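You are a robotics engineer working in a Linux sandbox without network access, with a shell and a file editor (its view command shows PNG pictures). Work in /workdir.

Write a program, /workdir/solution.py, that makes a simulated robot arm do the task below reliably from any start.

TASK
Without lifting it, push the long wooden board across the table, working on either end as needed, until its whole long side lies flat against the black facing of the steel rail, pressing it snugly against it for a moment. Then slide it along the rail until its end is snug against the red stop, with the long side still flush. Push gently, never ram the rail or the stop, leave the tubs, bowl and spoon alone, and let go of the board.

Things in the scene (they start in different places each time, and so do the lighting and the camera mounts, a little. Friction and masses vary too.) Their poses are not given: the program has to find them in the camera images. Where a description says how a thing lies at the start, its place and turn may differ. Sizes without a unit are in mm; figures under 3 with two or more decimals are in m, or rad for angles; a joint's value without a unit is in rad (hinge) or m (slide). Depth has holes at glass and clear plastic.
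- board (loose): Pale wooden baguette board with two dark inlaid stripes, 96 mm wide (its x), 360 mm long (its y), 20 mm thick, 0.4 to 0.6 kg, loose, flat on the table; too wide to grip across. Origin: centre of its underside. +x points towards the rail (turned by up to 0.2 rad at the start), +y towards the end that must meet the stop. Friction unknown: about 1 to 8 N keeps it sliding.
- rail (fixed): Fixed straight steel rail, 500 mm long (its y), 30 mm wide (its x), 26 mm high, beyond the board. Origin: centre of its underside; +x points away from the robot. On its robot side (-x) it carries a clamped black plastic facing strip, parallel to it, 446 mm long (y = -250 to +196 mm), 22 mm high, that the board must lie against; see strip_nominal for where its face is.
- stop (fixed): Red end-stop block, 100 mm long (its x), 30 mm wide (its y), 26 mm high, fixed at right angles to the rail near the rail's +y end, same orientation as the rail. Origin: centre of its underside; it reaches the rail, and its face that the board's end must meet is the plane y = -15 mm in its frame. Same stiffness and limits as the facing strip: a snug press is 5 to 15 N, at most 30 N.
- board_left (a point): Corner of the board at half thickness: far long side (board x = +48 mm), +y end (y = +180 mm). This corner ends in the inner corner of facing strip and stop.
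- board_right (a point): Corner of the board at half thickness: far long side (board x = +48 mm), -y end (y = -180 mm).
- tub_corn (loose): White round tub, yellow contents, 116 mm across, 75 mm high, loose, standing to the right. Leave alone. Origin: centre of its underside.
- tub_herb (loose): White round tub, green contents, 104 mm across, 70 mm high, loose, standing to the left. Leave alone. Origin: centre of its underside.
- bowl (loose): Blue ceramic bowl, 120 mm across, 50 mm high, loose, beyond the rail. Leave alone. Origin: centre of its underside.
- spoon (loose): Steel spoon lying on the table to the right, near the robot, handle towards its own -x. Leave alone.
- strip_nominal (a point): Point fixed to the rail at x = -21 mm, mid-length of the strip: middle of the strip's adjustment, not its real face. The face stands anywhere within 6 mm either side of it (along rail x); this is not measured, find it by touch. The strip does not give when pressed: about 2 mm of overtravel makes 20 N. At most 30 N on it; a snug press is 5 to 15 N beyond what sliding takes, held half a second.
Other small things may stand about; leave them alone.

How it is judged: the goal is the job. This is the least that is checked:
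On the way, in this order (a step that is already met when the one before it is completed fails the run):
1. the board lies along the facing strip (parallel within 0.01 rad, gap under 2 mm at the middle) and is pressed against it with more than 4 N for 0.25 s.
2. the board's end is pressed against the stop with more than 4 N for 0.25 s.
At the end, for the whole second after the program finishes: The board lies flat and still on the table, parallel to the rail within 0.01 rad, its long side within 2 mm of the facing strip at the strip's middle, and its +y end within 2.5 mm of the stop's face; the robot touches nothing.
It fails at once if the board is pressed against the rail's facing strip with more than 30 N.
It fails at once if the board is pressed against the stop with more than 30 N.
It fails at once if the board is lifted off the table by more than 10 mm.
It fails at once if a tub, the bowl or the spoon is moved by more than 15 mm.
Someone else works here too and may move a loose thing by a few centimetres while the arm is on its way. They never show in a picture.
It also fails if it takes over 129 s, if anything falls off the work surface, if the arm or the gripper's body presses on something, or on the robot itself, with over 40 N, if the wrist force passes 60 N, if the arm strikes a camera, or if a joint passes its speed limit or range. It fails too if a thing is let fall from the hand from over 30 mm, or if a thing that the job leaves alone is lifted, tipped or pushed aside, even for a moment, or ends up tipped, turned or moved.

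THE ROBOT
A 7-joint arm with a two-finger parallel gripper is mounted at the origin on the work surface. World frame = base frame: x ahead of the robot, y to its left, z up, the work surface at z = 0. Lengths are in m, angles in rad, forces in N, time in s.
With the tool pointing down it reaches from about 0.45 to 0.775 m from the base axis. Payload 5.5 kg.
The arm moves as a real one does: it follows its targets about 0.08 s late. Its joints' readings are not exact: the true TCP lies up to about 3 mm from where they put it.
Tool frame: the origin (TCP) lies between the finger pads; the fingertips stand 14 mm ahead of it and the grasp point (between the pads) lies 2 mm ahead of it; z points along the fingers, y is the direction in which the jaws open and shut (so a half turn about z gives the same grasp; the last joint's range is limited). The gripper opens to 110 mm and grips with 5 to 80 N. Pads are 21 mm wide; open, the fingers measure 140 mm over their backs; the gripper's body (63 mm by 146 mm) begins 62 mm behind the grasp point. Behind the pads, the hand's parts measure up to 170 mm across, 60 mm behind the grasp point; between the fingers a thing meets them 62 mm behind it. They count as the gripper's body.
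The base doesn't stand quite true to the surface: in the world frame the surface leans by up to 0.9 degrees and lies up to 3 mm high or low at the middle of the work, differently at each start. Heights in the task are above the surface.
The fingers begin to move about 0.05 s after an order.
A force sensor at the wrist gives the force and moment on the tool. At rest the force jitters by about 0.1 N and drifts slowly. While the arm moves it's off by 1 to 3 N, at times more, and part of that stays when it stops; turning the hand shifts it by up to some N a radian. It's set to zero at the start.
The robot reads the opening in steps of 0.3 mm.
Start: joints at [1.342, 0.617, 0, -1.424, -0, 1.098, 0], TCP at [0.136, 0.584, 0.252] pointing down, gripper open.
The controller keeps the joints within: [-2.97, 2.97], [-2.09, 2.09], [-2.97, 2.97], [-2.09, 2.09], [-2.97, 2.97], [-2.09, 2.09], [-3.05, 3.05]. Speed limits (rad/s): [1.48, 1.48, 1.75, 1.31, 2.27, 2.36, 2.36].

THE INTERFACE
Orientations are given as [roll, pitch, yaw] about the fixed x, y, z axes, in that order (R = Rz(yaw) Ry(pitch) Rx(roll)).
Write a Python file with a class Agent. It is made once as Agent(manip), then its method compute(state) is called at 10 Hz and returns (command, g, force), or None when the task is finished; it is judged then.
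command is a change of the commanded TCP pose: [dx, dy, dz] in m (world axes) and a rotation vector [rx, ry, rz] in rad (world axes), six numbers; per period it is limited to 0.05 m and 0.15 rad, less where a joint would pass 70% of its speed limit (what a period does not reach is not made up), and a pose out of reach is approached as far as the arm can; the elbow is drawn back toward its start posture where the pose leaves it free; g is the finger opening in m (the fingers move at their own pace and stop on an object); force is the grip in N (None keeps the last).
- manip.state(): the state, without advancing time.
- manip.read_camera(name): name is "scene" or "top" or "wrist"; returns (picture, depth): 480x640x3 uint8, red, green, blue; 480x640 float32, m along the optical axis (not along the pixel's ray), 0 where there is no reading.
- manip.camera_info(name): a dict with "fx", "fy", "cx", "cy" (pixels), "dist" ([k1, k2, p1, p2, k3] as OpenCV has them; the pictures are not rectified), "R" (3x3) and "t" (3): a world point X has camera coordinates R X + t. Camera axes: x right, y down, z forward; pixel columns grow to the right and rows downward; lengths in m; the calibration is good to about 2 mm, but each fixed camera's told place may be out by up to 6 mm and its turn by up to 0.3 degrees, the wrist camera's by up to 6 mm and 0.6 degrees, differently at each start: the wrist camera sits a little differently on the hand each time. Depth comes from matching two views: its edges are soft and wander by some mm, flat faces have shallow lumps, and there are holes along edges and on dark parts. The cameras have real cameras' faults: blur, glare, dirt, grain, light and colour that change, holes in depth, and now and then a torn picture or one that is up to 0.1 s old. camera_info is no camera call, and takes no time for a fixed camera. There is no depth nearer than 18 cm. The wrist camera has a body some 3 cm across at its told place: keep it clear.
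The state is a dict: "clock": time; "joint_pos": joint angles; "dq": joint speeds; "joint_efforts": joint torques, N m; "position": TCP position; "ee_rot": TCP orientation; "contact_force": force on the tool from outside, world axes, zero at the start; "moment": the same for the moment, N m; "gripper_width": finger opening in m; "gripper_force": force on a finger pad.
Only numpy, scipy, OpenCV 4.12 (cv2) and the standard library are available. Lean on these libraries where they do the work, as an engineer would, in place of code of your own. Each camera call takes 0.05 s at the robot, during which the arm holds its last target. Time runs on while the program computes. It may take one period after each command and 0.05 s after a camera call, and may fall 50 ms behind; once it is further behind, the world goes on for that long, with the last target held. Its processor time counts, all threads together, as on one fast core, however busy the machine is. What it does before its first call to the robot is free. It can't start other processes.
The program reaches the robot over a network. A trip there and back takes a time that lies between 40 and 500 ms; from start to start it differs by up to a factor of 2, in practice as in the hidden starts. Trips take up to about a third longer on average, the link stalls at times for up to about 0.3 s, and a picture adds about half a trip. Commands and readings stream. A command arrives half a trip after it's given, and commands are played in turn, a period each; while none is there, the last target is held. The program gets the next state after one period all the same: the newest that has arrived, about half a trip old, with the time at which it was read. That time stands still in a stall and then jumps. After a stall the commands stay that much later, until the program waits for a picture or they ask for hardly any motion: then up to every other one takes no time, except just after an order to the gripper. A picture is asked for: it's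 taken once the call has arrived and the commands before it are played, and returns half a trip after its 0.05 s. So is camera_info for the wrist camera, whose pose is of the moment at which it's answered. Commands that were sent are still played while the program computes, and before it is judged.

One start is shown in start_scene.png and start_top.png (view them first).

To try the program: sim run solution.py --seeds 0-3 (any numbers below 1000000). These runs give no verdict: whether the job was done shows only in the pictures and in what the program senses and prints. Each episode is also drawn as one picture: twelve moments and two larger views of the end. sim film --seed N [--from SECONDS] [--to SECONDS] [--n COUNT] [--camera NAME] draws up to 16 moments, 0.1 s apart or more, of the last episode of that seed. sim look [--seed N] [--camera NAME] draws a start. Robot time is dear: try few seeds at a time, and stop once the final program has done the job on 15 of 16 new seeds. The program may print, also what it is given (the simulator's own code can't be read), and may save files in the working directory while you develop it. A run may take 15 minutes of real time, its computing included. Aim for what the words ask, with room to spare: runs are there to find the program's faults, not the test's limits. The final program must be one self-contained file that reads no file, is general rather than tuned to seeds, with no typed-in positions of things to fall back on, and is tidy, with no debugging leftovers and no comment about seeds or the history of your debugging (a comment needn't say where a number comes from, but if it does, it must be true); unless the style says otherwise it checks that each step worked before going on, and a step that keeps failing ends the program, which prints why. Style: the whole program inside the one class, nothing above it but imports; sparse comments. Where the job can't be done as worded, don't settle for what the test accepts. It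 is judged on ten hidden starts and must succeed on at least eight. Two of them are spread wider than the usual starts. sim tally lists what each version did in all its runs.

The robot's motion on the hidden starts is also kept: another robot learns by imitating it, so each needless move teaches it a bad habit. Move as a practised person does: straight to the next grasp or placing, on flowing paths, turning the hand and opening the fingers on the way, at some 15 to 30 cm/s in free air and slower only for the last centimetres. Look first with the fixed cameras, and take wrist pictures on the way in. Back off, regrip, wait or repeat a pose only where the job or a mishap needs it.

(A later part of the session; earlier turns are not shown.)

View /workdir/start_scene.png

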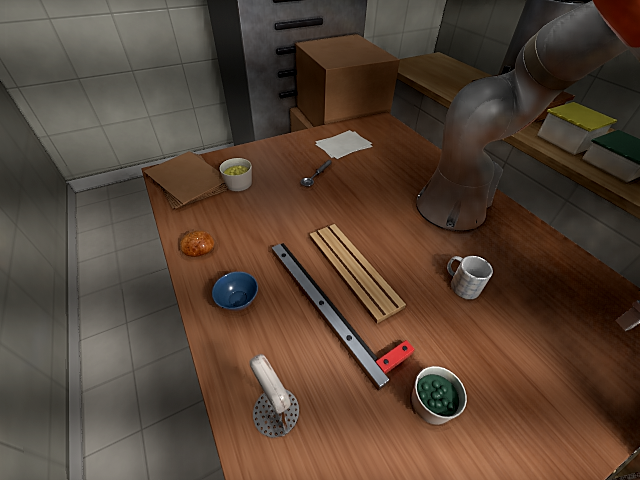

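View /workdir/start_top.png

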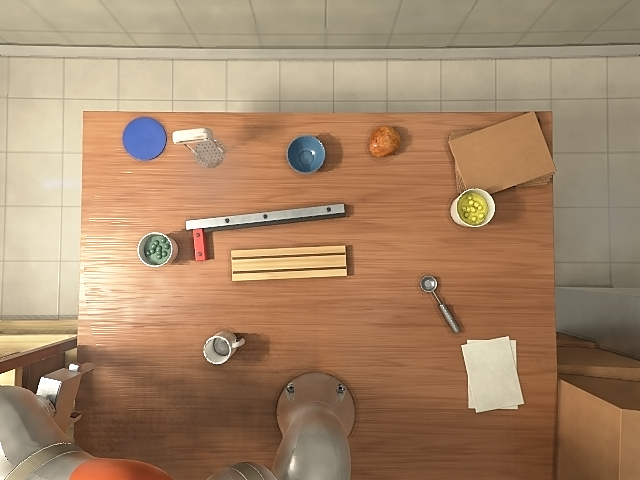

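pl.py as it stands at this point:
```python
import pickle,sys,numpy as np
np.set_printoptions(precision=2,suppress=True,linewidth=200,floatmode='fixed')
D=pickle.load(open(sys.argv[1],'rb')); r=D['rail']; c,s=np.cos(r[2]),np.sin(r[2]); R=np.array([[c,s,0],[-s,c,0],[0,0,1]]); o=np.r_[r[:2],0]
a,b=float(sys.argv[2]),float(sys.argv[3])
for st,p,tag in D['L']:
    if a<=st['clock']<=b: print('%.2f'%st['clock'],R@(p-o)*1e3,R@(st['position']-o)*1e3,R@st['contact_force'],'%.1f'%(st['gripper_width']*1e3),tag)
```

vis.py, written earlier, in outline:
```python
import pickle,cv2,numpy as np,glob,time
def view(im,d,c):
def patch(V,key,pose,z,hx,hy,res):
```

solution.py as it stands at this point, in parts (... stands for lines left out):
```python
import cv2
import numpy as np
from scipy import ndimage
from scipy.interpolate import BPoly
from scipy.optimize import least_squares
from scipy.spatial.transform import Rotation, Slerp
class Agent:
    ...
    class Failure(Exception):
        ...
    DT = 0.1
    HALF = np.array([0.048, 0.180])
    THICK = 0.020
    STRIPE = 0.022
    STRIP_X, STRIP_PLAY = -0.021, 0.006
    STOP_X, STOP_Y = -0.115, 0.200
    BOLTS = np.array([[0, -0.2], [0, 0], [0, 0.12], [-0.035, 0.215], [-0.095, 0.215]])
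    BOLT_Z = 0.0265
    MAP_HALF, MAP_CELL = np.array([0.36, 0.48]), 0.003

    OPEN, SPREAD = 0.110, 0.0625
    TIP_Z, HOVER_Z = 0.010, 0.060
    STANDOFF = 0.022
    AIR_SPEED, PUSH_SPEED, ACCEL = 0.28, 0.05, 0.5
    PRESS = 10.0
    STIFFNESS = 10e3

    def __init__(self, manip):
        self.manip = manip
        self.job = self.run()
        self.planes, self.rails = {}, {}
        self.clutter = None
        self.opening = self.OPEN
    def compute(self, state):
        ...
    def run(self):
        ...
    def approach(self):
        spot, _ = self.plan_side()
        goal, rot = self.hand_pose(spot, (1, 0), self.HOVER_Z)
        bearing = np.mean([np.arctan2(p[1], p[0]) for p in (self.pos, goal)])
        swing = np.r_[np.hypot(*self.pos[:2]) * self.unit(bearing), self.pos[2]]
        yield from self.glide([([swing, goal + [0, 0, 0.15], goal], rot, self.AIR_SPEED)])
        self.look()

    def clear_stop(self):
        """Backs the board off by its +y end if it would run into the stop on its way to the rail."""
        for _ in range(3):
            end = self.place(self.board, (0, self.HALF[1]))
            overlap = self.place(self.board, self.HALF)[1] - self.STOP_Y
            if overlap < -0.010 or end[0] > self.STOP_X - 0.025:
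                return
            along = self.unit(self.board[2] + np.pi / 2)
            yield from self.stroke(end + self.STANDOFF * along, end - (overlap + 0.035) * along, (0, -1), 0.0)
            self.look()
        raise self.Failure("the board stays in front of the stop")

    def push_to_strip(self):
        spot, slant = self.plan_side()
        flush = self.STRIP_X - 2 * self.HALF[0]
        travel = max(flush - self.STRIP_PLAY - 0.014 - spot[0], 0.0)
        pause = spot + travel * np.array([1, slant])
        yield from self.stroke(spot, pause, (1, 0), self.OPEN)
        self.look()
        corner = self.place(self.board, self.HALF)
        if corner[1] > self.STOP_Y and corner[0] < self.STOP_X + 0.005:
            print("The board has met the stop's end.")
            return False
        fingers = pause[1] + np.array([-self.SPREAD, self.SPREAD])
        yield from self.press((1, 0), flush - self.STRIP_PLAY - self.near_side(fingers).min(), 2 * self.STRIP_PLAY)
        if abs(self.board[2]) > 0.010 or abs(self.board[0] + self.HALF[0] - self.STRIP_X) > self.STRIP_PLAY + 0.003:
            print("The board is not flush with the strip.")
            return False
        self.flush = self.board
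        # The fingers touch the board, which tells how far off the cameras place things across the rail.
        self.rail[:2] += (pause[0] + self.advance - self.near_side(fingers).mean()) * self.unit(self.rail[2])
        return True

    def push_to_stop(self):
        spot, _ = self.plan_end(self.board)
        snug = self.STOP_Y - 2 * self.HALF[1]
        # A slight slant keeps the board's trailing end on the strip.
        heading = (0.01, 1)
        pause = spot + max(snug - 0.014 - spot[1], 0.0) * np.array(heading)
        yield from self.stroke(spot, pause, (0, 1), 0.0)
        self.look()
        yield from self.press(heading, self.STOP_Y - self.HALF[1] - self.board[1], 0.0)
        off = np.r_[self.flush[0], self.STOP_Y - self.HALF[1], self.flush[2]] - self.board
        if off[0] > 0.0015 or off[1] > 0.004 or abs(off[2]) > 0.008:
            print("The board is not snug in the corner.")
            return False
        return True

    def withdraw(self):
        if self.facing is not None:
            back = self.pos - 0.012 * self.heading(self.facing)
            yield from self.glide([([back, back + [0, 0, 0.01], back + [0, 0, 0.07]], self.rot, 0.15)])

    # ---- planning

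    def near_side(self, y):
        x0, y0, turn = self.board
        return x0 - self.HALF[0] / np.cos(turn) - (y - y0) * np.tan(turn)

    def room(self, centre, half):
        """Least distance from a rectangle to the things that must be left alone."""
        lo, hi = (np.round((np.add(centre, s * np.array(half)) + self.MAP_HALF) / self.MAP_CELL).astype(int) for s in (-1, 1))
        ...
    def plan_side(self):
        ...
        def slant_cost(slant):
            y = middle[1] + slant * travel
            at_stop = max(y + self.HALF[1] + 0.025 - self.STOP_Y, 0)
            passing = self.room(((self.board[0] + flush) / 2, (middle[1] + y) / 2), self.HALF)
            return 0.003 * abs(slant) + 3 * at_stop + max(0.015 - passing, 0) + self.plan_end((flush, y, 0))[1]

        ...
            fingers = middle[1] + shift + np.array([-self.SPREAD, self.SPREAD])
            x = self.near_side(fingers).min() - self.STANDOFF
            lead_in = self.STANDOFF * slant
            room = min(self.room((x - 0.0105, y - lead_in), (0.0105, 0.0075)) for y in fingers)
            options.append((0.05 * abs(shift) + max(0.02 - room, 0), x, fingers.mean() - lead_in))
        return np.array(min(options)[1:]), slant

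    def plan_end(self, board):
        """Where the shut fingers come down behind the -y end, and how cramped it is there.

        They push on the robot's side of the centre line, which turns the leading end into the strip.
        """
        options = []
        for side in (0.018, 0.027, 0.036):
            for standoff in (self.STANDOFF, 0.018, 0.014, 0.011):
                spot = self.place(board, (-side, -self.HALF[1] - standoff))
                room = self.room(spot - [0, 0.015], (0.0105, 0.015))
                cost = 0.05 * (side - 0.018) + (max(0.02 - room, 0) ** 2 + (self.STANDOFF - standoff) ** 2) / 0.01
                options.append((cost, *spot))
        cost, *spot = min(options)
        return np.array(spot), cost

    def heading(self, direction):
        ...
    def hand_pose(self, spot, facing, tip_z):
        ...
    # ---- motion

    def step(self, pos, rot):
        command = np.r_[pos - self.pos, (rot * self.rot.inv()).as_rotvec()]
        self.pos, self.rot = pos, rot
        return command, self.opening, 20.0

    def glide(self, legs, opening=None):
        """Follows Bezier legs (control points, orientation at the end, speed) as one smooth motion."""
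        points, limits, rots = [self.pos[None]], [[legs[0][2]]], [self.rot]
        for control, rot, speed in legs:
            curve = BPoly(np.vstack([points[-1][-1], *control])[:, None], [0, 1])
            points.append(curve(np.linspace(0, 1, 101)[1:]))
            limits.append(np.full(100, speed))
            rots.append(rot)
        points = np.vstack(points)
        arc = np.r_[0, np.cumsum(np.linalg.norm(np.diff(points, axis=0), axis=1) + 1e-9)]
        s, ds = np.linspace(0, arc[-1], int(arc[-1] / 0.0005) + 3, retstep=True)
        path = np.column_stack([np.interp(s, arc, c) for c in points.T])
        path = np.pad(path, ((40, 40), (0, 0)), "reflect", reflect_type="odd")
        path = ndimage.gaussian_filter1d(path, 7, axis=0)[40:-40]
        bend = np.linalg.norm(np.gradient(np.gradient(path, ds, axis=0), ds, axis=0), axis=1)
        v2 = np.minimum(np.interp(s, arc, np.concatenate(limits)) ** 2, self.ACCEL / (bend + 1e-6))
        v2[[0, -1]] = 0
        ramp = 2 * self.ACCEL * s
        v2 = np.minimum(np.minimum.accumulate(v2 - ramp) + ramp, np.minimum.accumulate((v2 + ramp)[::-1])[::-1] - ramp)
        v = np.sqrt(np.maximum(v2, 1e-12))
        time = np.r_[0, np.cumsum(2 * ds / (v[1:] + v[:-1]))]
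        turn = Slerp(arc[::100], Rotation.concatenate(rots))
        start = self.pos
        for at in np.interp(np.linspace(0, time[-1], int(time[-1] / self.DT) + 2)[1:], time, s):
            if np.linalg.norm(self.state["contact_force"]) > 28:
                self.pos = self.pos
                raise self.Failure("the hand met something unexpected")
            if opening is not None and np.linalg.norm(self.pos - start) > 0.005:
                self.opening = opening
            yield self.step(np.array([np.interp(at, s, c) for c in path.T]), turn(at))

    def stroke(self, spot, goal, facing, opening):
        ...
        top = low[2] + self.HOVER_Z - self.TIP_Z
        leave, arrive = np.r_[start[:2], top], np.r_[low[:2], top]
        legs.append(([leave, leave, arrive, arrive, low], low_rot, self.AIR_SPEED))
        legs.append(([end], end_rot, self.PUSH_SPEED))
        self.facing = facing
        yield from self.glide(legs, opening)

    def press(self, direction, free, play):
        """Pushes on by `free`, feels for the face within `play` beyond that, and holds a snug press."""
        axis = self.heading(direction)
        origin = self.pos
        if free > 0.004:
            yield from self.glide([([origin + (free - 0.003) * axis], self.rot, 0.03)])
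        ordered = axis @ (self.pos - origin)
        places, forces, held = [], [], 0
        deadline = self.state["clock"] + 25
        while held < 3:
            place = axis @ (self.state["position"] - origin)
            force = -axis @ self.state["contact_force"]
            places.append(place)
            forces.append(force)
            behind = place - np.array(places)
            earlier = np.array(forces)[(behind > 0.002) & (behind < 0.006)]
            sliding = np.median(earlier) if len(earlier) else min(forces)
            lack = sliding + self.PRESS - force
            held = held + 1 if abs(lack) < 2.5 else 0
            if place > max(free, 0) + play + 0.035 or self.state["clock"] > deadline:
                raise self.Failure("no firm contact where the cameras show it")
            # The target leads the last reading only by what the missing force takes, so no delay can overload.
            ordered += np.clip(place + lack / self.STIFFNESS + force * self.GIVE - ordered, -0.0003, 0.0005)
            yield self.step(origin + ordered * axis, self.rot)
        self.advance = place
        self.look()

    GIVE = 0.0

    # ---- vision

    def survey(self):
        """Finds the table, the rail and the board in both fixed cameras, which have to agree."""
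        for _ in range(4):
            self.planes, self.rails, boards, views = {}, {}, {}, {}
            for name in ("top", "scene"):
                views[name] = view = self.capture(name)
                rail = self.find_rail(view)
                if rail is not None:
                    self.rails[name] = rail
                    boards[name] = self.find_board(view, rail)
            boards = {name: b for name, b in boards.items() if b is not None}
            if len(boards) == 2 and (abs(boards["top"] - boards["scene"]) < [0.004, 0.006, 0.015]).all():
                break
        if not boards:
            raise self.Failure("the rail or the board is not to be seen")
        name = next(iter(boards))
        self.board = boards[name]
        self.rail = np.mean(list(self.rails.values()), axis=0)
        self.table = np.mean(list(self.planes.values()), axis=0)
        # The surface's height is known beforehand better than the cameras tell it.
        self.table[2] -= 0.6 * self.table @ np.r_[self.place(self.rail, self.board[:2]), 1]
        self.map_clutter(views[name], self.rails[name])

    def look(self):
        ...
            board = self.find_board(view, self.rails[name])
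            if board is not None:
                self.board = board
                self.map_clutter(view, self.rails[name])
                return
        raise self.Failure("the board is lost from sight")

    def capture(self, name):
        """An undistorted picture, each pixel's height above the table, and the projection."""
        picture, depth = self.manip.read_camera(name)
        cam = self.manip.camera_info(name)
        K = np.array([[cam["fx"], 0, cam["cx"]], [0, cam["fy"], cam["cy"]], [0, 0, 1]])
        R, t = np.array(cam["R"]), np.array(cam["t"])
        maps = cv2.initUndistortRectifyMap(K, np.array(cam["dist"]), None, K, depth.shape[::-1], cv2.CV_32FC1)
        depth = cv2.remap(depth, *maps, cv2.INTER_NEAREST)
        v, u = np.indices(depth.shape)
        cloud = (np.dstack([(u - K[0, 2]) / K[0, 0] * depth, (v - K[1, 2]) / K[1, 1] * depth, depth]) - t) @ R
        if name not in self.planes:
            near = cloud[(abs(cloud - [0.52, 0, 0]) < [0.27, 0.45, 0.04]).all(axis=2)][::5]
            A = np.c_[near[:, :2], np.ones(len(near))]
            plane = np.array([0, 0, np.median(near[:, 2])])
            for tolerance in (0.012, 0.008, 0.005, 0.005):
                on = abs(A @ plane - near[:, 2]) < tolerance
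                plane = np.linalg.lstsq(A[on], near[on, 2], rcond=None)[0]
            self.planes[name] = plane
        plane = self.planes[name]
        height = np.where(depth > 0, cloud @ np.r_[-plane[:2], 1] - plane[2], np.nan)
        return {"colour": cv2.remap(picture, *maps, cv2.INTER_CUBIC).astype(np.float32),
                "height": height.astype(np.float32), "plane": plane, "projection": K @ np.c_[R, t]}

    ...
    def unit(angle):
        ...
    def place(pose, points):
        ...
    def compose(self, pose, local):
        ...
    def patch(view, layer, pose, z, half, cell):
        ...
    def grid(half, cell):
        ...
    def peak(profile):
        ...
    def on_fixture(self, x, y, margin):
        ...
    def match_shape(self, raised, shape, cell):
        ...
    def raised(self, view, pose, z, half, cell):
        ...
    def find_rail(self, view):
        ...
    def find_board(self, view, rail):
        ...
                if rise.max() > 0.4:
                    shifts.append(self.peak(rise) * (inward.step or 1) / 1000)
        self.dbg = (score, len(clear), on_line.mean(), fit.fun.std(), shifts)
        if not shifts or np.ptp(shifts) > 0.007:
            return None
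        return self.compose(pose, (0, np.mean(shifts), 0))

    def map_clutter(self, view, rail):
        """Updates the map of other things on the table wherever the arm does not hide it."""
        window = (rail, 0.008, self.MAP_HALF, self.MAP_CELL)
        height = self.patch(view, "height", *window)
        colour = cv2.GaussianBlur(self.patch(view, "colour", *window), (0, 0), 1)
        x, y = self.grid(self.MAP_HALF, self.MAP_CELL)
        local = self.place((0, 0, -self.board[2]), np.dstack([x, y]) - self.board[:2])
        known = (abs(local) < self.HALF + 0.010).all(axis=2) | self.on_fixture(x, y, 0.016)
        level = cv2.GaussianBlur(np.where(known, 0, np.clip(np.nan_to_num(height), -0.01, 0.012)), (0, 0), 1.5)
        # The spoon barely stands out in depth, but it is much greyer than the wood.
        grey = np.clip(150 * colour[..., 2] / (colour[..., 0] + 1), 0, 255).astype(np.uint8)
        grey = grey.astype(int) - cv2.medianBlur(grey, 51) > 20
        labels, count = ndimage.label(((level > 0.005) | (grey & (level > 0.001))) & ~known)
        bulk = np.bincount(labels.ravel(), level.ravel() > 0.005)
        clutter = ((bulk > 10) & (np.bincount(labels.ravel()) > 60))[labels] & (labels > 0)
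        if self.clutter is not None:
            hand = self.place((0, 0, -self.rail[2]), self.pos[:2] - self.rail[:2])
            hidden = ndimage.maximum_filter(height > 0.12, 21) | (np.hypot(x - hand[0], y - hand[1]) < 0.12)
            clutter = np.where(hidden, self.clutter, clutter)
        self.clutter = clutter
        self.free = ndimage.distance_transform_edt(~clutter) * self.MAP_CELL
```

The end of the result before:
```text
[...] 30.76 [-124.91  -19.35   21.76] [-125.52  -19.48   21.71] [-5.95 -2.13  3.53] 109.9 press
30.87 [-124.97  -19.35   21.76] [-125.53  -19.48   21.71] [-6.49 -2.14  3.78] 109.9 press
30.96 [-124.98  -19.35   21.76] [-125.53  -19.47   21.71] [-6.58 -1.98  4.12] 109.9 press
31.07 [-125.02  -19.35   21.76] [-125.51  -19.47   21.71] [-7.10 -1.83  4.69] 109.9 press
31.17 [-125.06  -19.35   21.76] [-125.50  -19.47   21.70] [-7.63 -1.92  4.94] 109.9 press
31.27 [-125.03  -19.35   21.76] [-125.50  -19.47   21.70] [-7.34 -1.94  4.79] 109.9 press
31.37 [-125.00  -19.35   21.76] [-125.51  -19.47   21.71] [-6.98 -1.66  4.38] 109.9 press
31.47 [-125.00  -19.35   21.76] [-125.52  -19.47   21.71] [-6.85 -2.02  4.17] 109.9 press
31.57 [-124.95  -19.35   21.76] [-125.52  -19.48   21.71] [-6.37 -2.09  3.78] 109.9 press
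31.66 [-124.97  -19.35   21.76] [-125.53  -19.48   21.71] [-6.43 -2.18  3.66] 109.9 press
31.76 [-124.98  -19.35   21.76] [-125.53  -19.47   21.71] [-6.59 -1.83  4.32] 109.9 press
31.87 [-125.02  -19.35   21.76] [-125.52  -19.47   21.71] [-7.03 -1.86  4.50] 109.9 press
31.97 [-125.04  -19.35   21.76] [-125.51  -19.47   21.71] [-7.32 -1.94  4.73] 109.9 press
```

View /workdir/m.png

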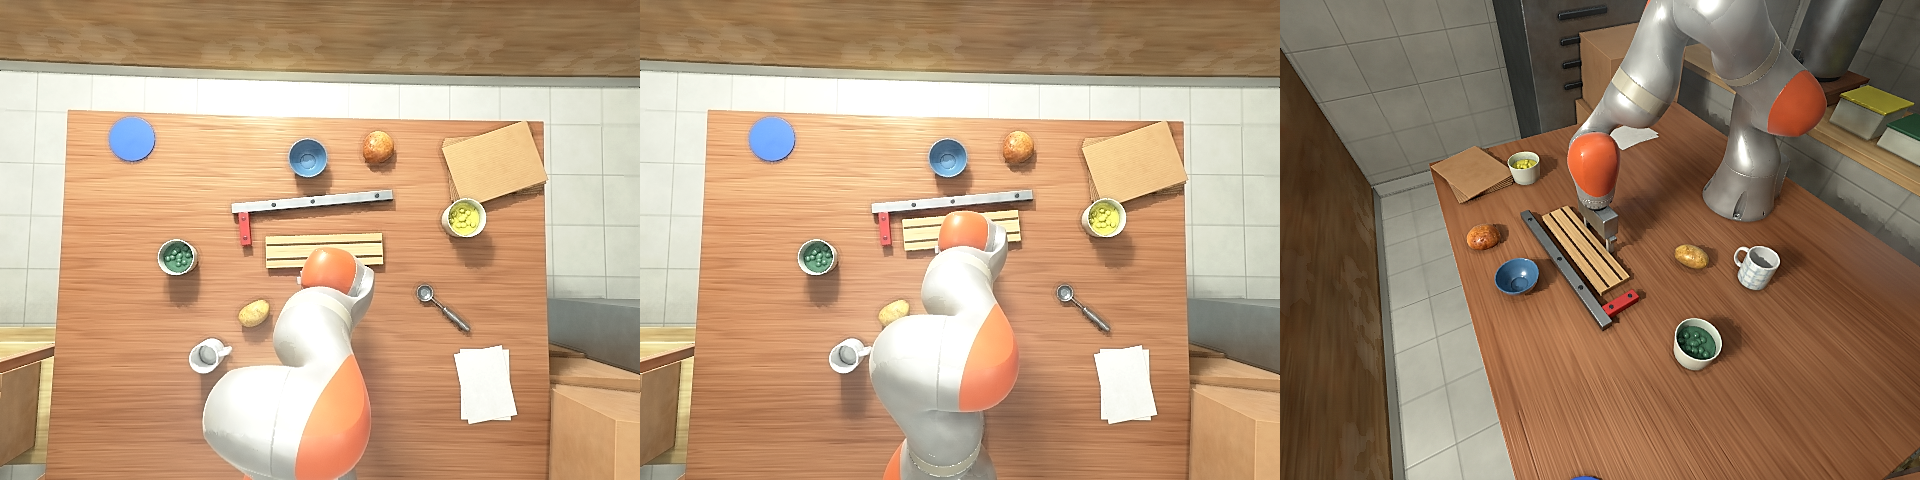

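```bash
cd /workdir; python3 pl.py data/r34211.pkl 14 18.5; sim film --seed 1 --from 7 --to 16 --n 4 --camera wrist; python3 - <<'E'
from vis import *
for f in ['p34211','p7822']:
    D=pickle.load(open(f'data/{f}.pkl','rb'))
    for k in [('hi','wrist'),('start','top'),('start','scene')]:
        V=view(*D[k][:3]); print(f,k,V['pl'],V['pl']@[.45,0,1])
E
```

```text
14.07 [-127.82  -19.35   21.80] [-128.81  -19.35   21.79] [-2.15  0.19  1.36] 109.9 press
14.16 [-127.64  -19.35   21.79] [-128.64  -19.35   21.79] [-2.00  0.45  1.38] 109.9 press
14.27 [-127.42  -19.35   21.79] [-128.44  -19.35   21.78] [-1.97  0.23  1.08] 109.9 press
14.37 [-127.26  -19.35   21.79] [-128.24  -19.35   21.78] [-2.21  0.33  1.06] 109.9 press
14.47 [-127.09  -19.35   21.79] [-128.07  -19.35   21.78] [-2.29  0.48  0.97] 109.9 press
14.57 [-126.92  -19.35   21.79] [-127.88  -19.35   21.78] [-2.51  0.24  1.10] 109.9 press
14.67 [-126.67  -19.35   21.78] [-127.68  -19.35   21.78] [-1.99  0.31  1.06] 109.9 press
14.76 [-126.50  -19.35   21.78] [-127.51  -19.35   21.77] [-2.04  0.63  1.09] 109.9 press
14.87 [-126.35  -19.35   21.78] [-127.32  -19.35   21.77] [-2.29  0.40  0.97] 109.9 press
14.97 [-126.17  -19.35   21.78] [-127.15  -19.35   21.77] [-2.18  0.39  1.11] 109.9 press
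15.07 [-125.96  -19.35   21.77] [-126.95  -19.35   21.77] [-2.16  0.37  1.26] 109.9 press
15.17 [-125.77  -19.35   21.77] [-126.74  -19.35   21.76] [-2.34  0.18  1.14] 109.9 press
15.27 [-125.60  -19.35   21.77] [-126.57  -19.35   21.76] [-2.35  0.36  1.19] 109.9 press
15.37 [-125.41  -19.35   21.77] [-126.40  -19.35   21.76] [-2.14 -0.06  1.34] 109.9 press
15.46 [-125.32  -19.35   21.77] [-126.25  -19.35   21.76] [-2.74 -0.19  1.54] 109.9 press
15.57 [-125.30  -19.35   21.77] [-126.12  -19.37   21.74] [-3.83 -0.51  1.70] 109.9 press
15.67 [-125.25  -19.35   21.77] [-126.00  -19.38   21.73] [-4.56 -0.90  2.24] 109.9 press
15.77 [-125.05  -19.35   21.76] [-125.83  -19.39   21.73] [-4.27 -0.76  2.24] 109.9 press
15.87 [-124.94  -19.35   21.76] [-125.69  -19.40   21.73] [-4.57 -1.16  2.17] 109.9 press
15.97 [-124.90  -19.35   21.76] [-125.64  -19.40   21.72] [-4.74 -0.71  2.31] 109.9 press
16.07 [-124.89  -19.35   21.76] [-125.61  -19.40   21.72] [-4.91 -0.91  2.38] 109.9 press
16.17 [-124.93  -19.35   21.76] [-125.54  -19.40   21.72] [-5.93 -1.12  3.41] 109.9 press
16.26 [-125.03  -19.35   21.76] [-125.50  -19.41   21.71] [-7.35 -1.37  4.60] 109.9 press
16.37 [-125.09  -19.35   21.76] [-125.48  -19.41   21.70] [-8.14 -1.47  5.17] 109.9 press
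16.47 [-125.09  -19.35   21.76] [-125.48  -19.41   21.70] [-8.20 -1.33  5.38] 109.9 press
16.57 [-125.10  -19.35   21.76] [-125.49  -19.40   21.70] [-8.21 -1.34  5.13] 109.9 press
16.67 [-124.98  -19.35   21.76] [-125.49  -19.41   21.71] [-6.95 -1.29  4.06] 109.9 press
16.77 [-124.92  -19.35   21.76] [-125.50  -19.41   21.72] [-6.28 -1.36  3.53] 109.9 press
16.87 [-124.88  -19.35   21.76] [-125.51  -19.42   21.72] [-5.82 -1.48  3.35] 109.9 press
16.96 [-124.90  -19.35   21.76] [-125.52  -19.43   21.72] [-5.88 -1.58  3.18] 109.9 press
17.07 [-125.04  -19.35   21.76] [-125.52  -19.44   21.71] [-7.31 -1.75  3.96] 109.9 press
17.17 [-125.11  -19.35   21.76] [-125.50  -19.46   21.70] [-8.13 -2.23  4.76] 109.9 press
17.27 [-125.12  -19.35   21.76] [-125.49  -19.47   21.70] [-8.34 -2.22  5.20] 109.9 press
17.37 [-125.11  -19.35   21.76] [-125.49  -19.47   21.70] [-8.22 -2.37  5.19] 109.9 press
17.47 [-125.01  -19.35   21.76] [-125.50  -19.47   21.71] [-7.17 -2.02  4.29] 109.9 press
17.57 [-124.92  -19.35   21.76] [-125.51  -19.48   21.72] [-6.09 -2.04  3.47] 109.9 press
17.67 [-124.91  -19.35   21.76] [-125.52  -19.47   21.72] [-5.94 -1.86  3.10] 109.9 press
17.77 [-124.93  -19.35   21.76] [-125.53  -19.48   21.72] [-6.12 -2.12  3.24] 109.9 press
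17.87 [-125.01  -19.35   21.76] [-125.53  -19.47   21.71] [-6.80 -1.98  4.06] 109.9 press
17.97 [-125.07  -19.35   21.76] [-125.51  -19.47   21.71] [-7.73 -1.97  4.96] 109.9 press
18.07 [-125.12  -19.35   21.76] [-125.50  -19.47   21.70] [-8.28 -2.00  5.26] 109.9 press
18.17 [-125.11  -19.35   21.76] [-125.50  -19.47   21.70] [-8.11 -2.16  5.11] 109.9 press
18.27 [-125.04  -19.35   21.76] [-125.51  -19.47   21.70] [-7.36 -2.09  4.46] 109.9 press
18.37 [-124.93  -19.35   21.76] [-125.51  -19.48   21.71] [-6.34 -2.07  4.06] 109.9 press
18.47 [-124.91  -19.35   21.76] [-125.52  -19.48   21.72] [-6.00 -2.09  3.55] 109.9 press
picture: /workdir/pics/part_0_1.png
p34211 ('hi', 'wrist') [-0.0152  0.0035  0.0088] 0.001998737483241219
p34211 ('start', 'top') [-0.013   0.0032 -0.0002] -0.006062075411867963
p34211 ('start', 'scene') [-0.0106  0.0004  0.0018] -0.002982584013469511
p7822 ('hi', 'wrist') [ 0.0024  0.0078 -0.0029] -0.0017980813683549598
p7822 ('start', 'top') [ 0.0026  0.0122 -0.0006] 0.0006107586976342497
p7822 ('start', 'scene') [-0.0001  0.0141 -0.0021] -0.0021718947506520797
```

View /workdir/pics/part_0_1.png

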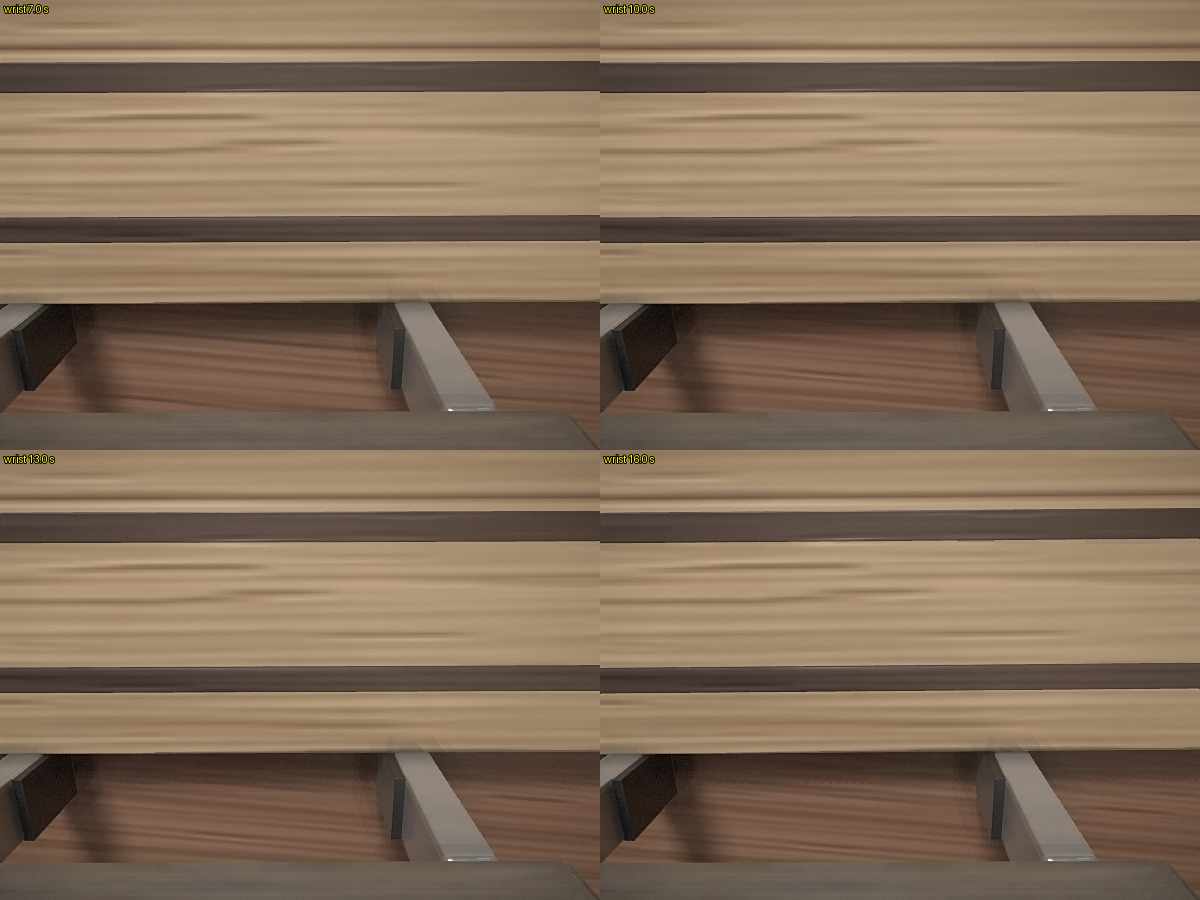

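```bash
cd /workdir; python3 - <<'E'
s=open('solution.py').read()
def rep(a,b):
    global s
    assert s.count(a)==1,a
    s=s.replace(a,b)
def between(a,b,new):
    global s
    i=s.index(a); j=s.index(b,i); s=s[:i]+new+s[j:]
rep('''    PRESS = 10.0
    STIFFNESS = 10e3
''','''    SNUG = (7.0, 15.0)
    LEAD, GIVE = 0.0011, 7.5e-5
''')
rep('''self.AIR_SPEED)])
        self.look()
''','''self.AIR_SPEED)])
        self.look(from_above=True)
''')
between('    def clear_stop','    # ---- planning','''    def clear_stop(self):
        """Backs the board off by its +y end if it would run into the stop on its way to the rail."""
        for _ in range(3):
            corner = self.place(self.board, self.HALF)
            middle = self.place(self.board, (-self.HALF[0], 0))
            overlap = max(corner[1], middle[1] + self.HALF[1]) - self.STOP_Y
            spot, cramped = self.plan_end(self.board, +1)
            alongside = corner[0] > self.STOP_X + 0.005
            if overlap < -0.008 or (cramped > 0.02 and alongside):
                return
            if cramped > 0.03:
                break
            along = self.unit(self.board[2] + np.pi / 2)
            standoff = (spot - self.board[:2]) @ along - self.HALF[1]
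            yield from self.stroke(spot, spot - (standoff + overlap + 0.035) * along, (0, -1), 0.0)
            self.look()
        raise self.Failure("the board cannot be got past the stop")

    def push_to_strip(self):
        spot, slant = self.plan_side()
        earliest = self.STRIP_X - self.STRIP_PLAY - 2 * self.HALF[0]
        pause = spot + max(earliest - self.SHORT - spot[0], 0.002) * np.array([1, slant])
        yield from self.stroke(spot, pause, (1, 0), self.OPEN)
        self.look()
        fingers = pause[1] + np.array([-self.SPREAD, self.SPREAD])
        advance = yield from self.press((1, 0), earliest - self.near_side(fingers).min())
        if abs(self.board[2]) > 0.010 or abs(self.board[0] + self.HALF[0] - self.STRIP_X) > self.STRIP_PLAY + 0.003:
            print("The board is not flush with the strip.")
            return False
        self.flush = self.board
        # The fingers touch the board, which tells how far off the cameras place things across the rail.
        self.rail[:2] += (pause[0] + advance - self.near_side(fingers).mean()) * self.unit(self.rail[2])
        if self.room(self.plan_end(self.board, -1)[0], (0.0105, 0.030)) < 0.04:
            self.map_clutter(self.capture("top"))
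        return True

    def push_to_stop(self):
        spot, _ = self.plan_end(self.board, -1)
        snug = self.STOP_Y - self.HALF[1]
        # A slight slant keeps the board's trailing end on the strip.
        direction = np.array([0.01, 1])
        pause = spot + max(snug - self.HALF[1] - self.SHORT - spot[1], 0.002) * direction
        yield from self.stroke(spot, pause, (0, 1), 0.0)
        self.look()
        yield from self.press(direction, snug - self.board[1])
        gaps = np.r_[self.flush[0] - self.board[0], snug - self.board[1], abs(self.flush[2] - self.board[2])]
        if (gaps > [0.0015, 0.003, 0.007]).any():
            print("The board is not snug in the corner.")
            return False
        return True

    def withdraw(self):
        if self.facing is not None:
            back = self.state["position"] - 0.012 * self.heading(self.facing)
            yield from self.glide([([back, back, back + [0, 0, 0.07]], self.rot, 0.15)], guarded=False)

''')
rep('STANDOFF = 0.022','STANDOFF, SHORT = 0.022, 0.014')
rep('self.plan_end((flush, y, 0))[1]','self.plan_end((flush, y, 0), -1)[1]')
rep('def plan_end(self, board):','def plan_end(self, board, end):')
rep('behind the -y end, and','behind the -y or +y end, and')
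rep('(-side, -self.HALF[1] - standoff))','(-side, end * (self.HALF[1] + standoff)))')
rep('spot - [0, 0.015]','spot + [0, end * 0.015]')
rep('legs, opening=None):','legs, opening=None, guarded=True):')
rep('''            if np.linalg.norm(self.state["contact_force"]) > 28:
                self.pos = self.pos
''','''            if guarded and np.linalg.norm(self.state["contact_force"]) > 35:
''')
between('    def press(','    # ---- vision','''    def press(self, direction, free):
        """Pushes on through `free`, feels its way to the face, and holds a snug press. Returns the advance."""
        axis, origin = self.heading(direction), self.pos
        safe = free - 0.0025
        ordered = trim = 0.0
        places, forces, clock, since = [], [], None, None
        deadline = self.state["clock"] + 25
        while since is None or clock - since < 0.15:
            if self.state["clock"] != clock:
                clock = self.state["clock"]
                places.append(axis @ (self.state["position"] - origin))
                forces.append(-axis @ self.state["contact_force"])
                behind = places[-1] - np.array(places)
                earlier = np.array(forces)[(behind > 0.0015) & (behind < 0.006)]
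                sliding = np.median(earlier) if len(earlier) else min(forces)
                pressing = forces[-1] - sliding
                blocked = len(places) > 3 and behind[-3] < 0.00015 and pressing > 2
                if not blocked:
                    trim, since = 0.0, None
                elif self.SNUG[0] < pressing < self.SNUG[1]:
                    since = since or clock
                else:
                    trim, since = trim + 0.00006 * np.sign(self.SNUG[0] - pressing), None
            if places[-1] > max(free, 0) + 0.045 or clock > deadline:
                raise self.Failure("no firm contact where the cameras show it")
            # The target leads the last reading only by what makes a snug press, so no delay can overload.
            limit = places[-1] + self.LEAD + max(sliding, 0) * self.GIVE + trim
            if blocked:
                ordered += np.clip(limit - ordered, -0.0002, 0.0004)
            else:
                ordered += np.clip(max(limit, safe) - ordered, 0, np.clip(0.35 * (safe - ordered), 0.0004, 0.003))
            yield self.step(origin + ordered * axis, self.rot)
        self.look()
        while self.manip.state()["clock"] - since < 0.5:
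            yield self.step(self.pos, self.rot)
        return places[-1]

''')
rep('''        name = next(iter(boards))
        self.board = boards[name]
''','''        self.board = np.mean(list(boards.values()), axis=0)
''')
rep('self.map_clutter(views[name], self.rails[name])','self.map_clutter(views["top"])')
between('    def look(','    def capture','''    def look(self, from_above=False):
        """Finds the board again. While the hand pushes, the arm hides most of it from above."""
        views = {}
        for name in ("top",) * from_above + ("scene", "scene", "top", "scene", "top"):
            if name in self.rails:
                views[name] = self.capture(name)
                board = self.find_board(views[name], self.rails[name])
                if board is not None:
                    self.board = board
                    if "top" in views:
                        self.map_clutter(views["top"])
                    return
        raise self.Failure("the board is lost from sight")

''')
rep('def map_clutter(self, view, rail):','def map_clutter(self, view):')
rep('window = (rail, 0.008,','window = (self.rails.get("top", self.rail), 0.008,')
rep('''        self.free = ndimage.distance_transform_edt(~clutter)''','''        stop = self.on_fixture(x, y, 0) & (x < self.STRIP_X - 0.01)
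        self.free = ndimage.distance_transform_edt(~(clutter | stop))''')
open('solution.py','w').write(s)
w=open('wrap.txt').read()
w=w.replace("d,free,play):","d,free):").replace("yield from super().press(d,free,play)","adv=yield from super().press(d,free)").replace("s.advance*1e3","adv*1e3").replace("s.state['contact_force'])\n","s.state['contact_force']); return adv\n")
open('wrap.txt','w').write(w)
E
cat solution.py wrap.txt > dbg.py; sim run dbg.py --seeds 1;  python3 pl.py data/r34211.pkl 7 40
```

```text
seed 1: ran (23.37 s, 0.38 s of it while the program computed)
  peaks (forces smoothed over 0.04 s; joint_speed as a share of its limit): {'wrist_N': 21.36, 'joint_speed': 0.37}
  printed:
    t 0.0 top board [-153.8  -22.2  -61.4]
    t 0.0 scene board [-153.5  -21.8  -59.7]
    t 4.5 top board [-153.8  -22.3  -61.1]
       stroke [-227.5  -19.4] [-137.   -19.4] (1, 0)
    t 7.6 scene board [-90.2 -19.2  -3.8]
    t 13.8 scene board [-66.2 -18.7   1.9]
       press free 15.4 advance 22.0 took 6.2 F [-14.9  -3.6  11.7]
       stroke [ -83.8 -220.7] [ -83.4 -174. ] (0, 1)
    t 17.1 scene board [-66.2   6.8   1.7]
    t 20.4 scene board [-66.3  20.8   1.7]
       press free 13.2 advance 12.7 took 3.3 F [ -0.3 -14.6  -2.7]
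    Done: the board lies against the strip and the stop.
    data/r34211.pkl rail [672.9  -9.1 108.5] table [-12.    1.9   4.1] q4max 1.972
seed 1 drawn, picture: /workdir/pics/film_14_1.png
1 run
7.08 [-163.38  -19.35   22.22] [-185.13  -19.34   22.45] [-2.20  0.10  1.17] 109.9 
7.18 [-158.55  -19.35   22.16] [-180.30  -19.34   22.39] [-2.61  0.28  0.45] 109.9 
7.28 [-153.71  -19.35   22.11] [-175.87  -19.34   22.34] [-1.93 -0.30  0.67] 109.9 
7.38 [-148.89  -19.35   22.05] [-171.39  -19.34   22.29] [-2.50  0.08  1.36] 109.9 
7.48 [-146.55  -19.35   22.02] [-166.20  -19.34   22.23] [-2.17  0.34  1.32] 109.9 
7.58 [-143.55  -19.35   21.99] [-161.36  -19.34   22.17] [-2.27  0.08  1.18] 109.9 press
8.15 [-140.55  -19.35   21.95] [-146.67  -19.40   22.01] [-1.90 -0.56  1.39] 109.9 press
8.25 [-138.13  -19.35   21.93] [-146.67  -19.40   22.01] [-1.84 -0.85  1.12] 109.9 press
8.35 [-136.56  -19.35   21.91] [-146.66  -19.40   22.01] [-2.29 -0.72  1.36] 109.9 press
8.45 [-135.54  -19.35   21.90] [-145.05  -19.34   21.99] [-2.08  0.31  0.89] 109.9 press
8.55 [-134.88  -19.35   21.89] [-142.10  -19.35   21.96] [-2.08  0.44  1.29] 109.9 press
8.65 [-134.45  -19.35   21.88] [-139.42  -19.35   21.92] [-2.11  0.25  1.07] 109.9 press
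8.75 [-134.05  -19.35   21.88] [-137.46  -19.35   21.90] [-1.80  0.20  1.31] 109.9 press
8.85 [-133.65  -19.35   21.87] [-136.17  -19.35   21.88] [-1.99  0.27  1.31] 109.9 press
8.95 [-133.65  -19.35   21.87] [-135.34  -19.35   21.87] [-2.18  0.26  1.16] 109.9 press
9.05 [-133.54  -19.35   21.87] [-134.79  -19.35   21.87] [-2.06  0.20  1.14] 109.9 press
9.15 [-133.14  -19.35   21.87] [-134.38  -19.35   21.86] [-1.91  0.11  1.34] 109.9 press
9.25 [-132.74  -19.35   21.86] [-133.98  -19.35   21.86] [-1.78  0.29  1.27] 109.9 press
9.35 [-132.54  -19.35   21.86] [-133.79  -19.35   21.85] [-2.17  0.12  1.19] 109.9 press
9.45 [-132.47  -19.35   21.86] [-133.73  -19.35   21.86] [-2.27  0.14  1.38] 109.9 press
9.55 [-132.21  -19.35   21.86] [-133.47  -19.36   21.85] [-1.99  0.41  1.16] 109.9 press
9.65 [-131.82  -19.35   21.85] [-133.07  -19.36   21.85] [-1.97  0.14  1.24] 109.9 press
9.75 [-131.52  -19.35   21.85] [-132.78  -19.36   21.84] [-2.03  0.26  1.60] 109.9 press
9.85 [-131.39  -19.35   21.85] [-132.64  -19.36   21.84] [-2.44  0.35  1.42] 109.9 press
9.95 [-131.22  -19.35   21.85] [-132.47  -19.36   21.84] [-2.48  0.27  1.23] 109.9 press
10.05 [-130.88  -19.35   21.84] [-132.14  -19.35   21.84] [-2.13  0.43  1.44] 109.9 press
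10.15 [-130.55  -19.35   21.84] [-131.81  -19.35   21.83] [-2.01  0.21  1.30] 109.9 press
10.25 [-130.35  -19.35   21.83] [-131.60  -19.36   21.83] [-2.03 -0.02  1.18] 109.9 press
10.35 [-130.19  -19.35   21.83] [-131.45  -19.35   21.83] [-2.27 -0.04  1.29] 109.9 press
10.45 [-129.95  -19.35   21.83] [-131.20  -19.36   21.82] [-1.92  0.35  1.40] 109.9 press
10.54 [-129.64  -19.35   21.83] [-130.90  -19.36   21.82] [-2.08  0.12  1.20] 109.9 press
10.65 [-129.35  -19.35   21.82] [-130.60  -19.35   21.82] [-1.92  0.26  1.25] 109.9 press
10.75 [-129.16  -19.35   21.82] [-130.42  -19.35   21.82] [-1.77  0.31  1.25] 109.9 press
10.85 [-128.96  -19.35   21.82] [-130.22  -19.36   21.81] [-1.99  0.35  1.16] 109.9 press
10.95 [-128.69  -19.35   21.82] [-129.95  -19.36   21.81] [-1.80  0.32  1.21] 109.9 press
11.05 [-128.39  -19.35   21.81] [-129.65  -19.36   21.81] [-1.86  0.40  1.10] 109.9 press
11.15 [-128.15  -19.35   21.81] [-129.41  -19.36   21.80] [-1.82  0.22  0.68] 109.9 press
11.25 [-127.95  -19.35   21.81] [-129.21  -19.35   21.80] [-1.86  0.18  1.09] 109.9 press
11.35 [-127.73  -19.35   21.80] [-128.98  -19.36   21.80] [-1.69  0.10  0.79] 109.9 press
11.45 [-127.44  -19.35   21.80] [-128.70  -19.36   21.80] [-1.76 -0.01  0.96] 109.9 press
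11.55 [-127.17  -19.35   21.80] [-128.43  -19.36   21.79] [-1.64  0.13  1.18] 109.9 press
11.65 [-126.95  -19.35   21.80] [-128.20  -19.35   21.79] [-1.78  0.01  0.90] 109.9 press
11.74 [-126.76  -19.35   21.79] [-128.01  -19.36   21.79] [-1.68 -0.02  1.06] 109.9 press
11.85 [-126.49  -19.35   21.79] [-127.74  -19.36   21.78] [-2.00 -0.20  1.09] 109.9 press
11.95 [-126.21  -19.35   21.79] [-127.46  -19.36   21.78] [-2.12 -0.17  1.02] 109.9 press
12.05 [-125.96  -19.35   21.78] [-127.22  -19.35   21.78] [-2.05 -0.20  1.05] 109.9 press
12.15 [-125.75  -19.35   21.78] [-127.00  -19.36   21.77] [-2.04 -0.02  0.85] 109.9 press
12.25 [-125.53  -19.35   21.78] [-126.77  -19.36   21.77] [-1.80  0.07  0.96] 109.9 press
12.34 [-125.28  -19.35   21.78] [-126.52  -19.36   21.77] [-1.98 -0.23  0.93] 109.9 press
12.45 [-125.00  -19.35   21.77] [-126.24  -19.36   21.77] [-2.00 -0.16  1.44] 109.9 press
12.55 [-124.77  -19.35   21.77] [-126.01  -19.36   21.76] [-2.04  0.06  1.37] 109.9 press
12.65 [-124.55  -19.35   21.77] [-125.79  -19.36   21.76] [-2.08  0.32  1.54] 109.9 press
12.75 [-124.31  -19.35   21.76] [-125.56  -19.36   21.76] [-2.40  0.09  1.32] 109.9 press
12.85 [-124.12  -19.35   21.76] [-125.37  -19.37   21.74] [-3.31 -0.08  2.03] 109.9 press
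12.95 [-123.96  -19.35   21.76] [-125.21  -19.38   21.73] [-4.55 -0.56  2.98] 109.9 press
13.05 [-123.74  -19.35   21.76] [-124.99  -19.40   21.72] [-4.52 -0.95  2.67] 109.9 press
13.15 [-123.53  -19.35   21.76] [-124.77  -19.41   21.72] [-5.36 -1.20  2.87] 109.9 press
13.25 [-123.47  -19.35   21.75] [-124.71  -19.41   21.70] [-7.19 -1.27  4.74] 109.9 press
13.35 [-123.36  -19.35   21.75] [-124.67  -19.41   21.69] [-8.73 -1.28  6.23] 109.9 press
13.45 [-123.31  -19.35   21.75] [-124.61  -19.41   21.68] [-10.89  -1.94   7.87] 109.9 press
13.55 [-123.26  -19.35   21.75] [-124.56  -19.41   21.67] [-13.01  -1.83   9.75] 109.9 press
13.65 [-123.23  -19.35   21.75] [-124.53  -19.41   21.66] [-14.01  -1.86  10.91] 109.9 press
13.75 [-125.57  -19.35   21.80] [-124.51  -19.41   21.66] [-15.16  -2.01  11.66] 109.9 
14.32 [-130.99  -19.36   22.63] [-124.47  -19.48   21.65] [-17.20  -3.10  12.95] 109.9 
14.41 [-133.05  -19.40   26.55] [-124.47  -19.48   21.65] [-17.09  -2.87  12.89] 109.9 
14.52 [-133.07  -20.04   36.22] [-124.47  -19.48   21.65] [-16.72  -2.95  12.96] 109.9 
14.62 [-132.26  -23.58   46.96] [-125.02  -19.44   21.72] [ 0.22 -0.27 -0.13] 109.9 
14.71 [-130.56  -30.98   54.63] [-128.09  -19.34   22.19] [ 0.32  0.30 -0.06] 109.9 
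14.82 [-127.57  -44.08   60.59] [-132.07  -19.38   24.77] [-0.48  0.00 -1.01] 93.1 
14.92 [-123.32  -62.63   64.68] [-133.13  -19.75   31.77] [-0.66  0.75 -0.46] 54.3 
15.02 [-117.95  -86.09   67.26] [-132.63  -21.99   41.89] [-0.84  0.02  0.45] 13.8 
15.11 [-111.91 -112.52   68.49] [-131.36  -26.93   50.28] [-0.50 -0.14  0.41] 2.0 
15.22 [-105.84 -139.02   68.56] [-128.80  -37.95   57.74] [-1.21  1.26 -0.27] 0.3 
15.32 [ -99.78 -165.50   67.46] [-125.09  -53.90   62.71] [-0.35  1.57 -0.50] 0.3 
15.42 [ -94.29 -189.51   65.04] [-120.19  -75.00   66.01] [-0.02  0.29  1.11] 0.3 
15.52 [ -89.91 -208.66   61.14] [-114.45  -99.92   67.89] [ 1.05 -0.99  0.33] 0.3 
15.62 [ -86.76 -222.43   55.39] [-108.87 -124.44   68.50] [-0.64  0.79 -0.02] 0.3 
15.72 [ -84.93 -230.41   47.93] [-102.85 -150.72   68.04] [-0.07  0.68 -0.42] 0.3 
15.82 [ -84.03 -234.35   37.62] [ -97.11 -176.09   66.38] [-0.25  0.07 -0.79] 0.3 
15.92 [ -83.83 -235.12   27.37] [ -92.23 -197.93   63.30] [ 0.43 -0.16  0.22] 0.3 
16.02 [ -83.80 -233.50   22.88] [ -88.48 -214.72   58.57] [-0.16 -0.42  0.58] 0.3 
16.12 [ -83.76 -229.64   21.90] [ -85.94 -225.95   52.14] [-0.39 -0.68 -0.20] 0.3 
16.22 [ -83.72 -224.87   21.83] [ -84.52 -232.19   43.30] [-0.59 -0.44  0.35] 0.3 
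16.32 [ -83.67 -220.01   21.84] [ -83.97 -234.66   33.07] [0.41 0.26 0.27] 0.3 
16.42 [ -83.62 -215.16   21.86] [ -83.99 -234.29   25.47] [-0.23 -0.01 -0.56] 0.3 
16.52 [ -83.57 -210.30   21.87] [ -83.93 -231.68   22.47] [-0.71  0.01 -0.38] 0.3 
16.62 [ -83.52 -205.45   21.89] [ -83.81 -227.48   21.85] [0.03 0.34 0.21] 0.3 
16.72 [ -83.47 -200.59   21.90] [ -83.70 -222.71   21.82] [-0.37  0.34  0.09] 0.3 
16.81 [ -83.42 -195.74   21.92] [ -83.64 -218.25   21.85] [-0.50  0.36  0.06] 0.3 
16.92 [ -83.38 -190.89   21.93] [ -83.61 -213.11   21.87] [-0.16 -1.57 -0.30] 0.3 
17.02 [ -83.35 -188.53   21.94] [ -83.60 -208.26   21.87] [-0.69 -1.51 -0.50] 0.3 
17.12 [ -83.32 -185.53   21.95] [ -83.58 -203.41   21.87] [-1.07 -1.44 -0.84] 0.3 press
17.68 [ -83.29 -182.83   21.96] [ -83.47 -188.66   21.92] [-1.65 -1.41 -0.36] 0.3 press
17.78 [ -83.28 -181.08   21.96] [ -83.47 -188.66   21.92] [-1.16 -1.29 -0.21] 0.3 press
17.88 [ -83.27 -179.94   21.96] [ -83.47 -188.64   21.92] [-1.19 -2.24 -0.07] 0.3 press
17.98 [ -83.26 -179.20   21.97] [ -83.48 -186.87   21.92] [-1.75 -1.34 -0.56] 0.3 press
18.07 [ -83.25 -178.72   21.97] [ -83.47 -184.48   21.92] [-1.63 -1.40  0.12] 0.3 press
18.18 [ -83.25 -178.32   21.97] [ -83.46 -182.07   21.92] [-2.03 -1.78  0.06] 0.3 press
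18.28 [ -83.25 -177.92   21.97] [ -83.46 -180.64   21.92] [-2.00 -1.88  0.12] 0.3 press
18.38 [ -83.24 -177.82   21.97] [ -83.46 -179.77   21.92] [-2.17 -2.02  0.07] 0.3 press
18.48 [ -83.24 -177.82   21.97] [ -83.45 -179.11   21.92] [-2.46 -1.92 -0.20] 0.3 press
18.58 [ -83.24 -177.43   21.97] [ -83.45 -178.66   21.92] [-2.27 -1.96 -0.27] 0.3 press
18.68 [ -83.24 -177.03   21.97] [ -83.45 -178.27   21.92] [-2.13 -1.90 -0.22] 0.3 press
18.78 [ -83.23 -176.79   21.97] [ -83.46 -178.03   21.92] [-2.51 -1.92 -0.34] 0.3 press
18.88 [ -83.23 -176.77   21.97] [ -83.47 -178.01   21.92] [-2.25 -2.11 -0.41] 0.3 press
18.98 [ -83.23 -176.53   21.97] [ -83.45 -177.77   21.92] [-2.31 -2.16 -0.50] 0.3 press
19.08 [ -83.23 -176.14   21.98] [ -83.45 -177.38   21.92] [-2.33 -2.18 -0.34] 0.3 press
19.18 [ -83.22 -175.83   21.98] [ -83.44 -177.07   21.93] [-2.56 -2.27 -0.28] 0.3 press
19.28 [ -83.22 -175.70   21.98] [ -83.44 -176.94   21.92] [-2.39 -2.03 -0.42] 0.3 press
19.38 [ -83.22 -175.56   21.98] [ -83.45 -176.80   21.92] [-2.22 -2.19 -0.29] 0.3 press
19.48 [ -83.22 -175.24   21.98] [ -83.44 -176.49   21.92] [-2.23 -2.58 -0.54] 0.3 press
19.58 [ -83.22 -174.93   21.98] [ -83.45 -176.17   21.92] [-2.56 -3.84 -0.54] 0.3 press
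19.68 [ -83.22 -174.88   21.98] [ -83.47 -176.12   21.94] [-2.59 -4.90 -1.01] 0.3 press
19.78 [ -83.21 -174.78   21.98] [ -83.48 -176.08   21.94] [-2.48 -6.44 -1.50] 0.3 press
19.88 [ -83.21 -174.70   21.98] [ -83.49 -176.01   21.96] [-2.08 -8.94 -2.47] 0.3 press
19.98 [ -83.21 -174.68   21.98] [ -83.50 -175.93   21.98] [ -2.17 -11.67  -2.82] 0.3 press
20.08 [ -83.21 -174.65   21.98] [ -83.50 -175.90   22.01] [ -2.16 -12.67  -2.88] 0.3 press
20.18 [ -83.21 -174.63   21.98] [ -83.50 -175.88   22.02] [ -2.19 -13.63  -3.06] 0.3 press
20.28 [ -83.21 -174.61   21.98] [ -83.50 -175.86   22.03] [ -2.31 -14.12  -2.92] 0.3 press
20.38 [ -83.26 -176.91   22.20] [ -83.51 -175.86   22.04] [ -1.84 -14.46  -2.72] 0.3 
20.99 [ -83.39 -182.44   24.19] [ -83.53 -175.90   22.06] [ -2.29 -15.93  -3.15] 0.3 
21.09 [ -83.46 -185.90   30.33] [ -83.53 -175.90   22.06] [ -2.39 -15.78  -2.98] 0.3 
21.19 [ -83.49 -187.31   42.05] [ -83.53 -175.91   22.06] [ -2.45 -15.55  -2.76] 0.3 
21.29 [ -83.50 -187.73   56.52] [ -83.50 -176.40   22.07] [-0.66  0.06  0.32] 0.3 
21.39 [ -83.51 -187.84   70.99] [ -83.31 -179.37   23.12] [-0.44  0.63 -0.08] 0.3 
21.49 [ -83.51 -187.86   82.67] [ -83.52 -183.87   27.00] [-0.49  0.08 -0.71] 0.3 
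21.59 [ -83.51 -187.86   89.67] [ -83.64 -186.48   35.64] [-0.32 -0.27 -0.64] 0.3 
21.69 [ -83.51 -187.86   92.01] [ -83.57 -187.48   48.52] [-0.17  0.44  0.22] 0.3 
21.79 [ -83.51 -187.86   92.01] [ -83.48 -187.80   62.95] [-0.00  0.59  0.08] 0.3
```

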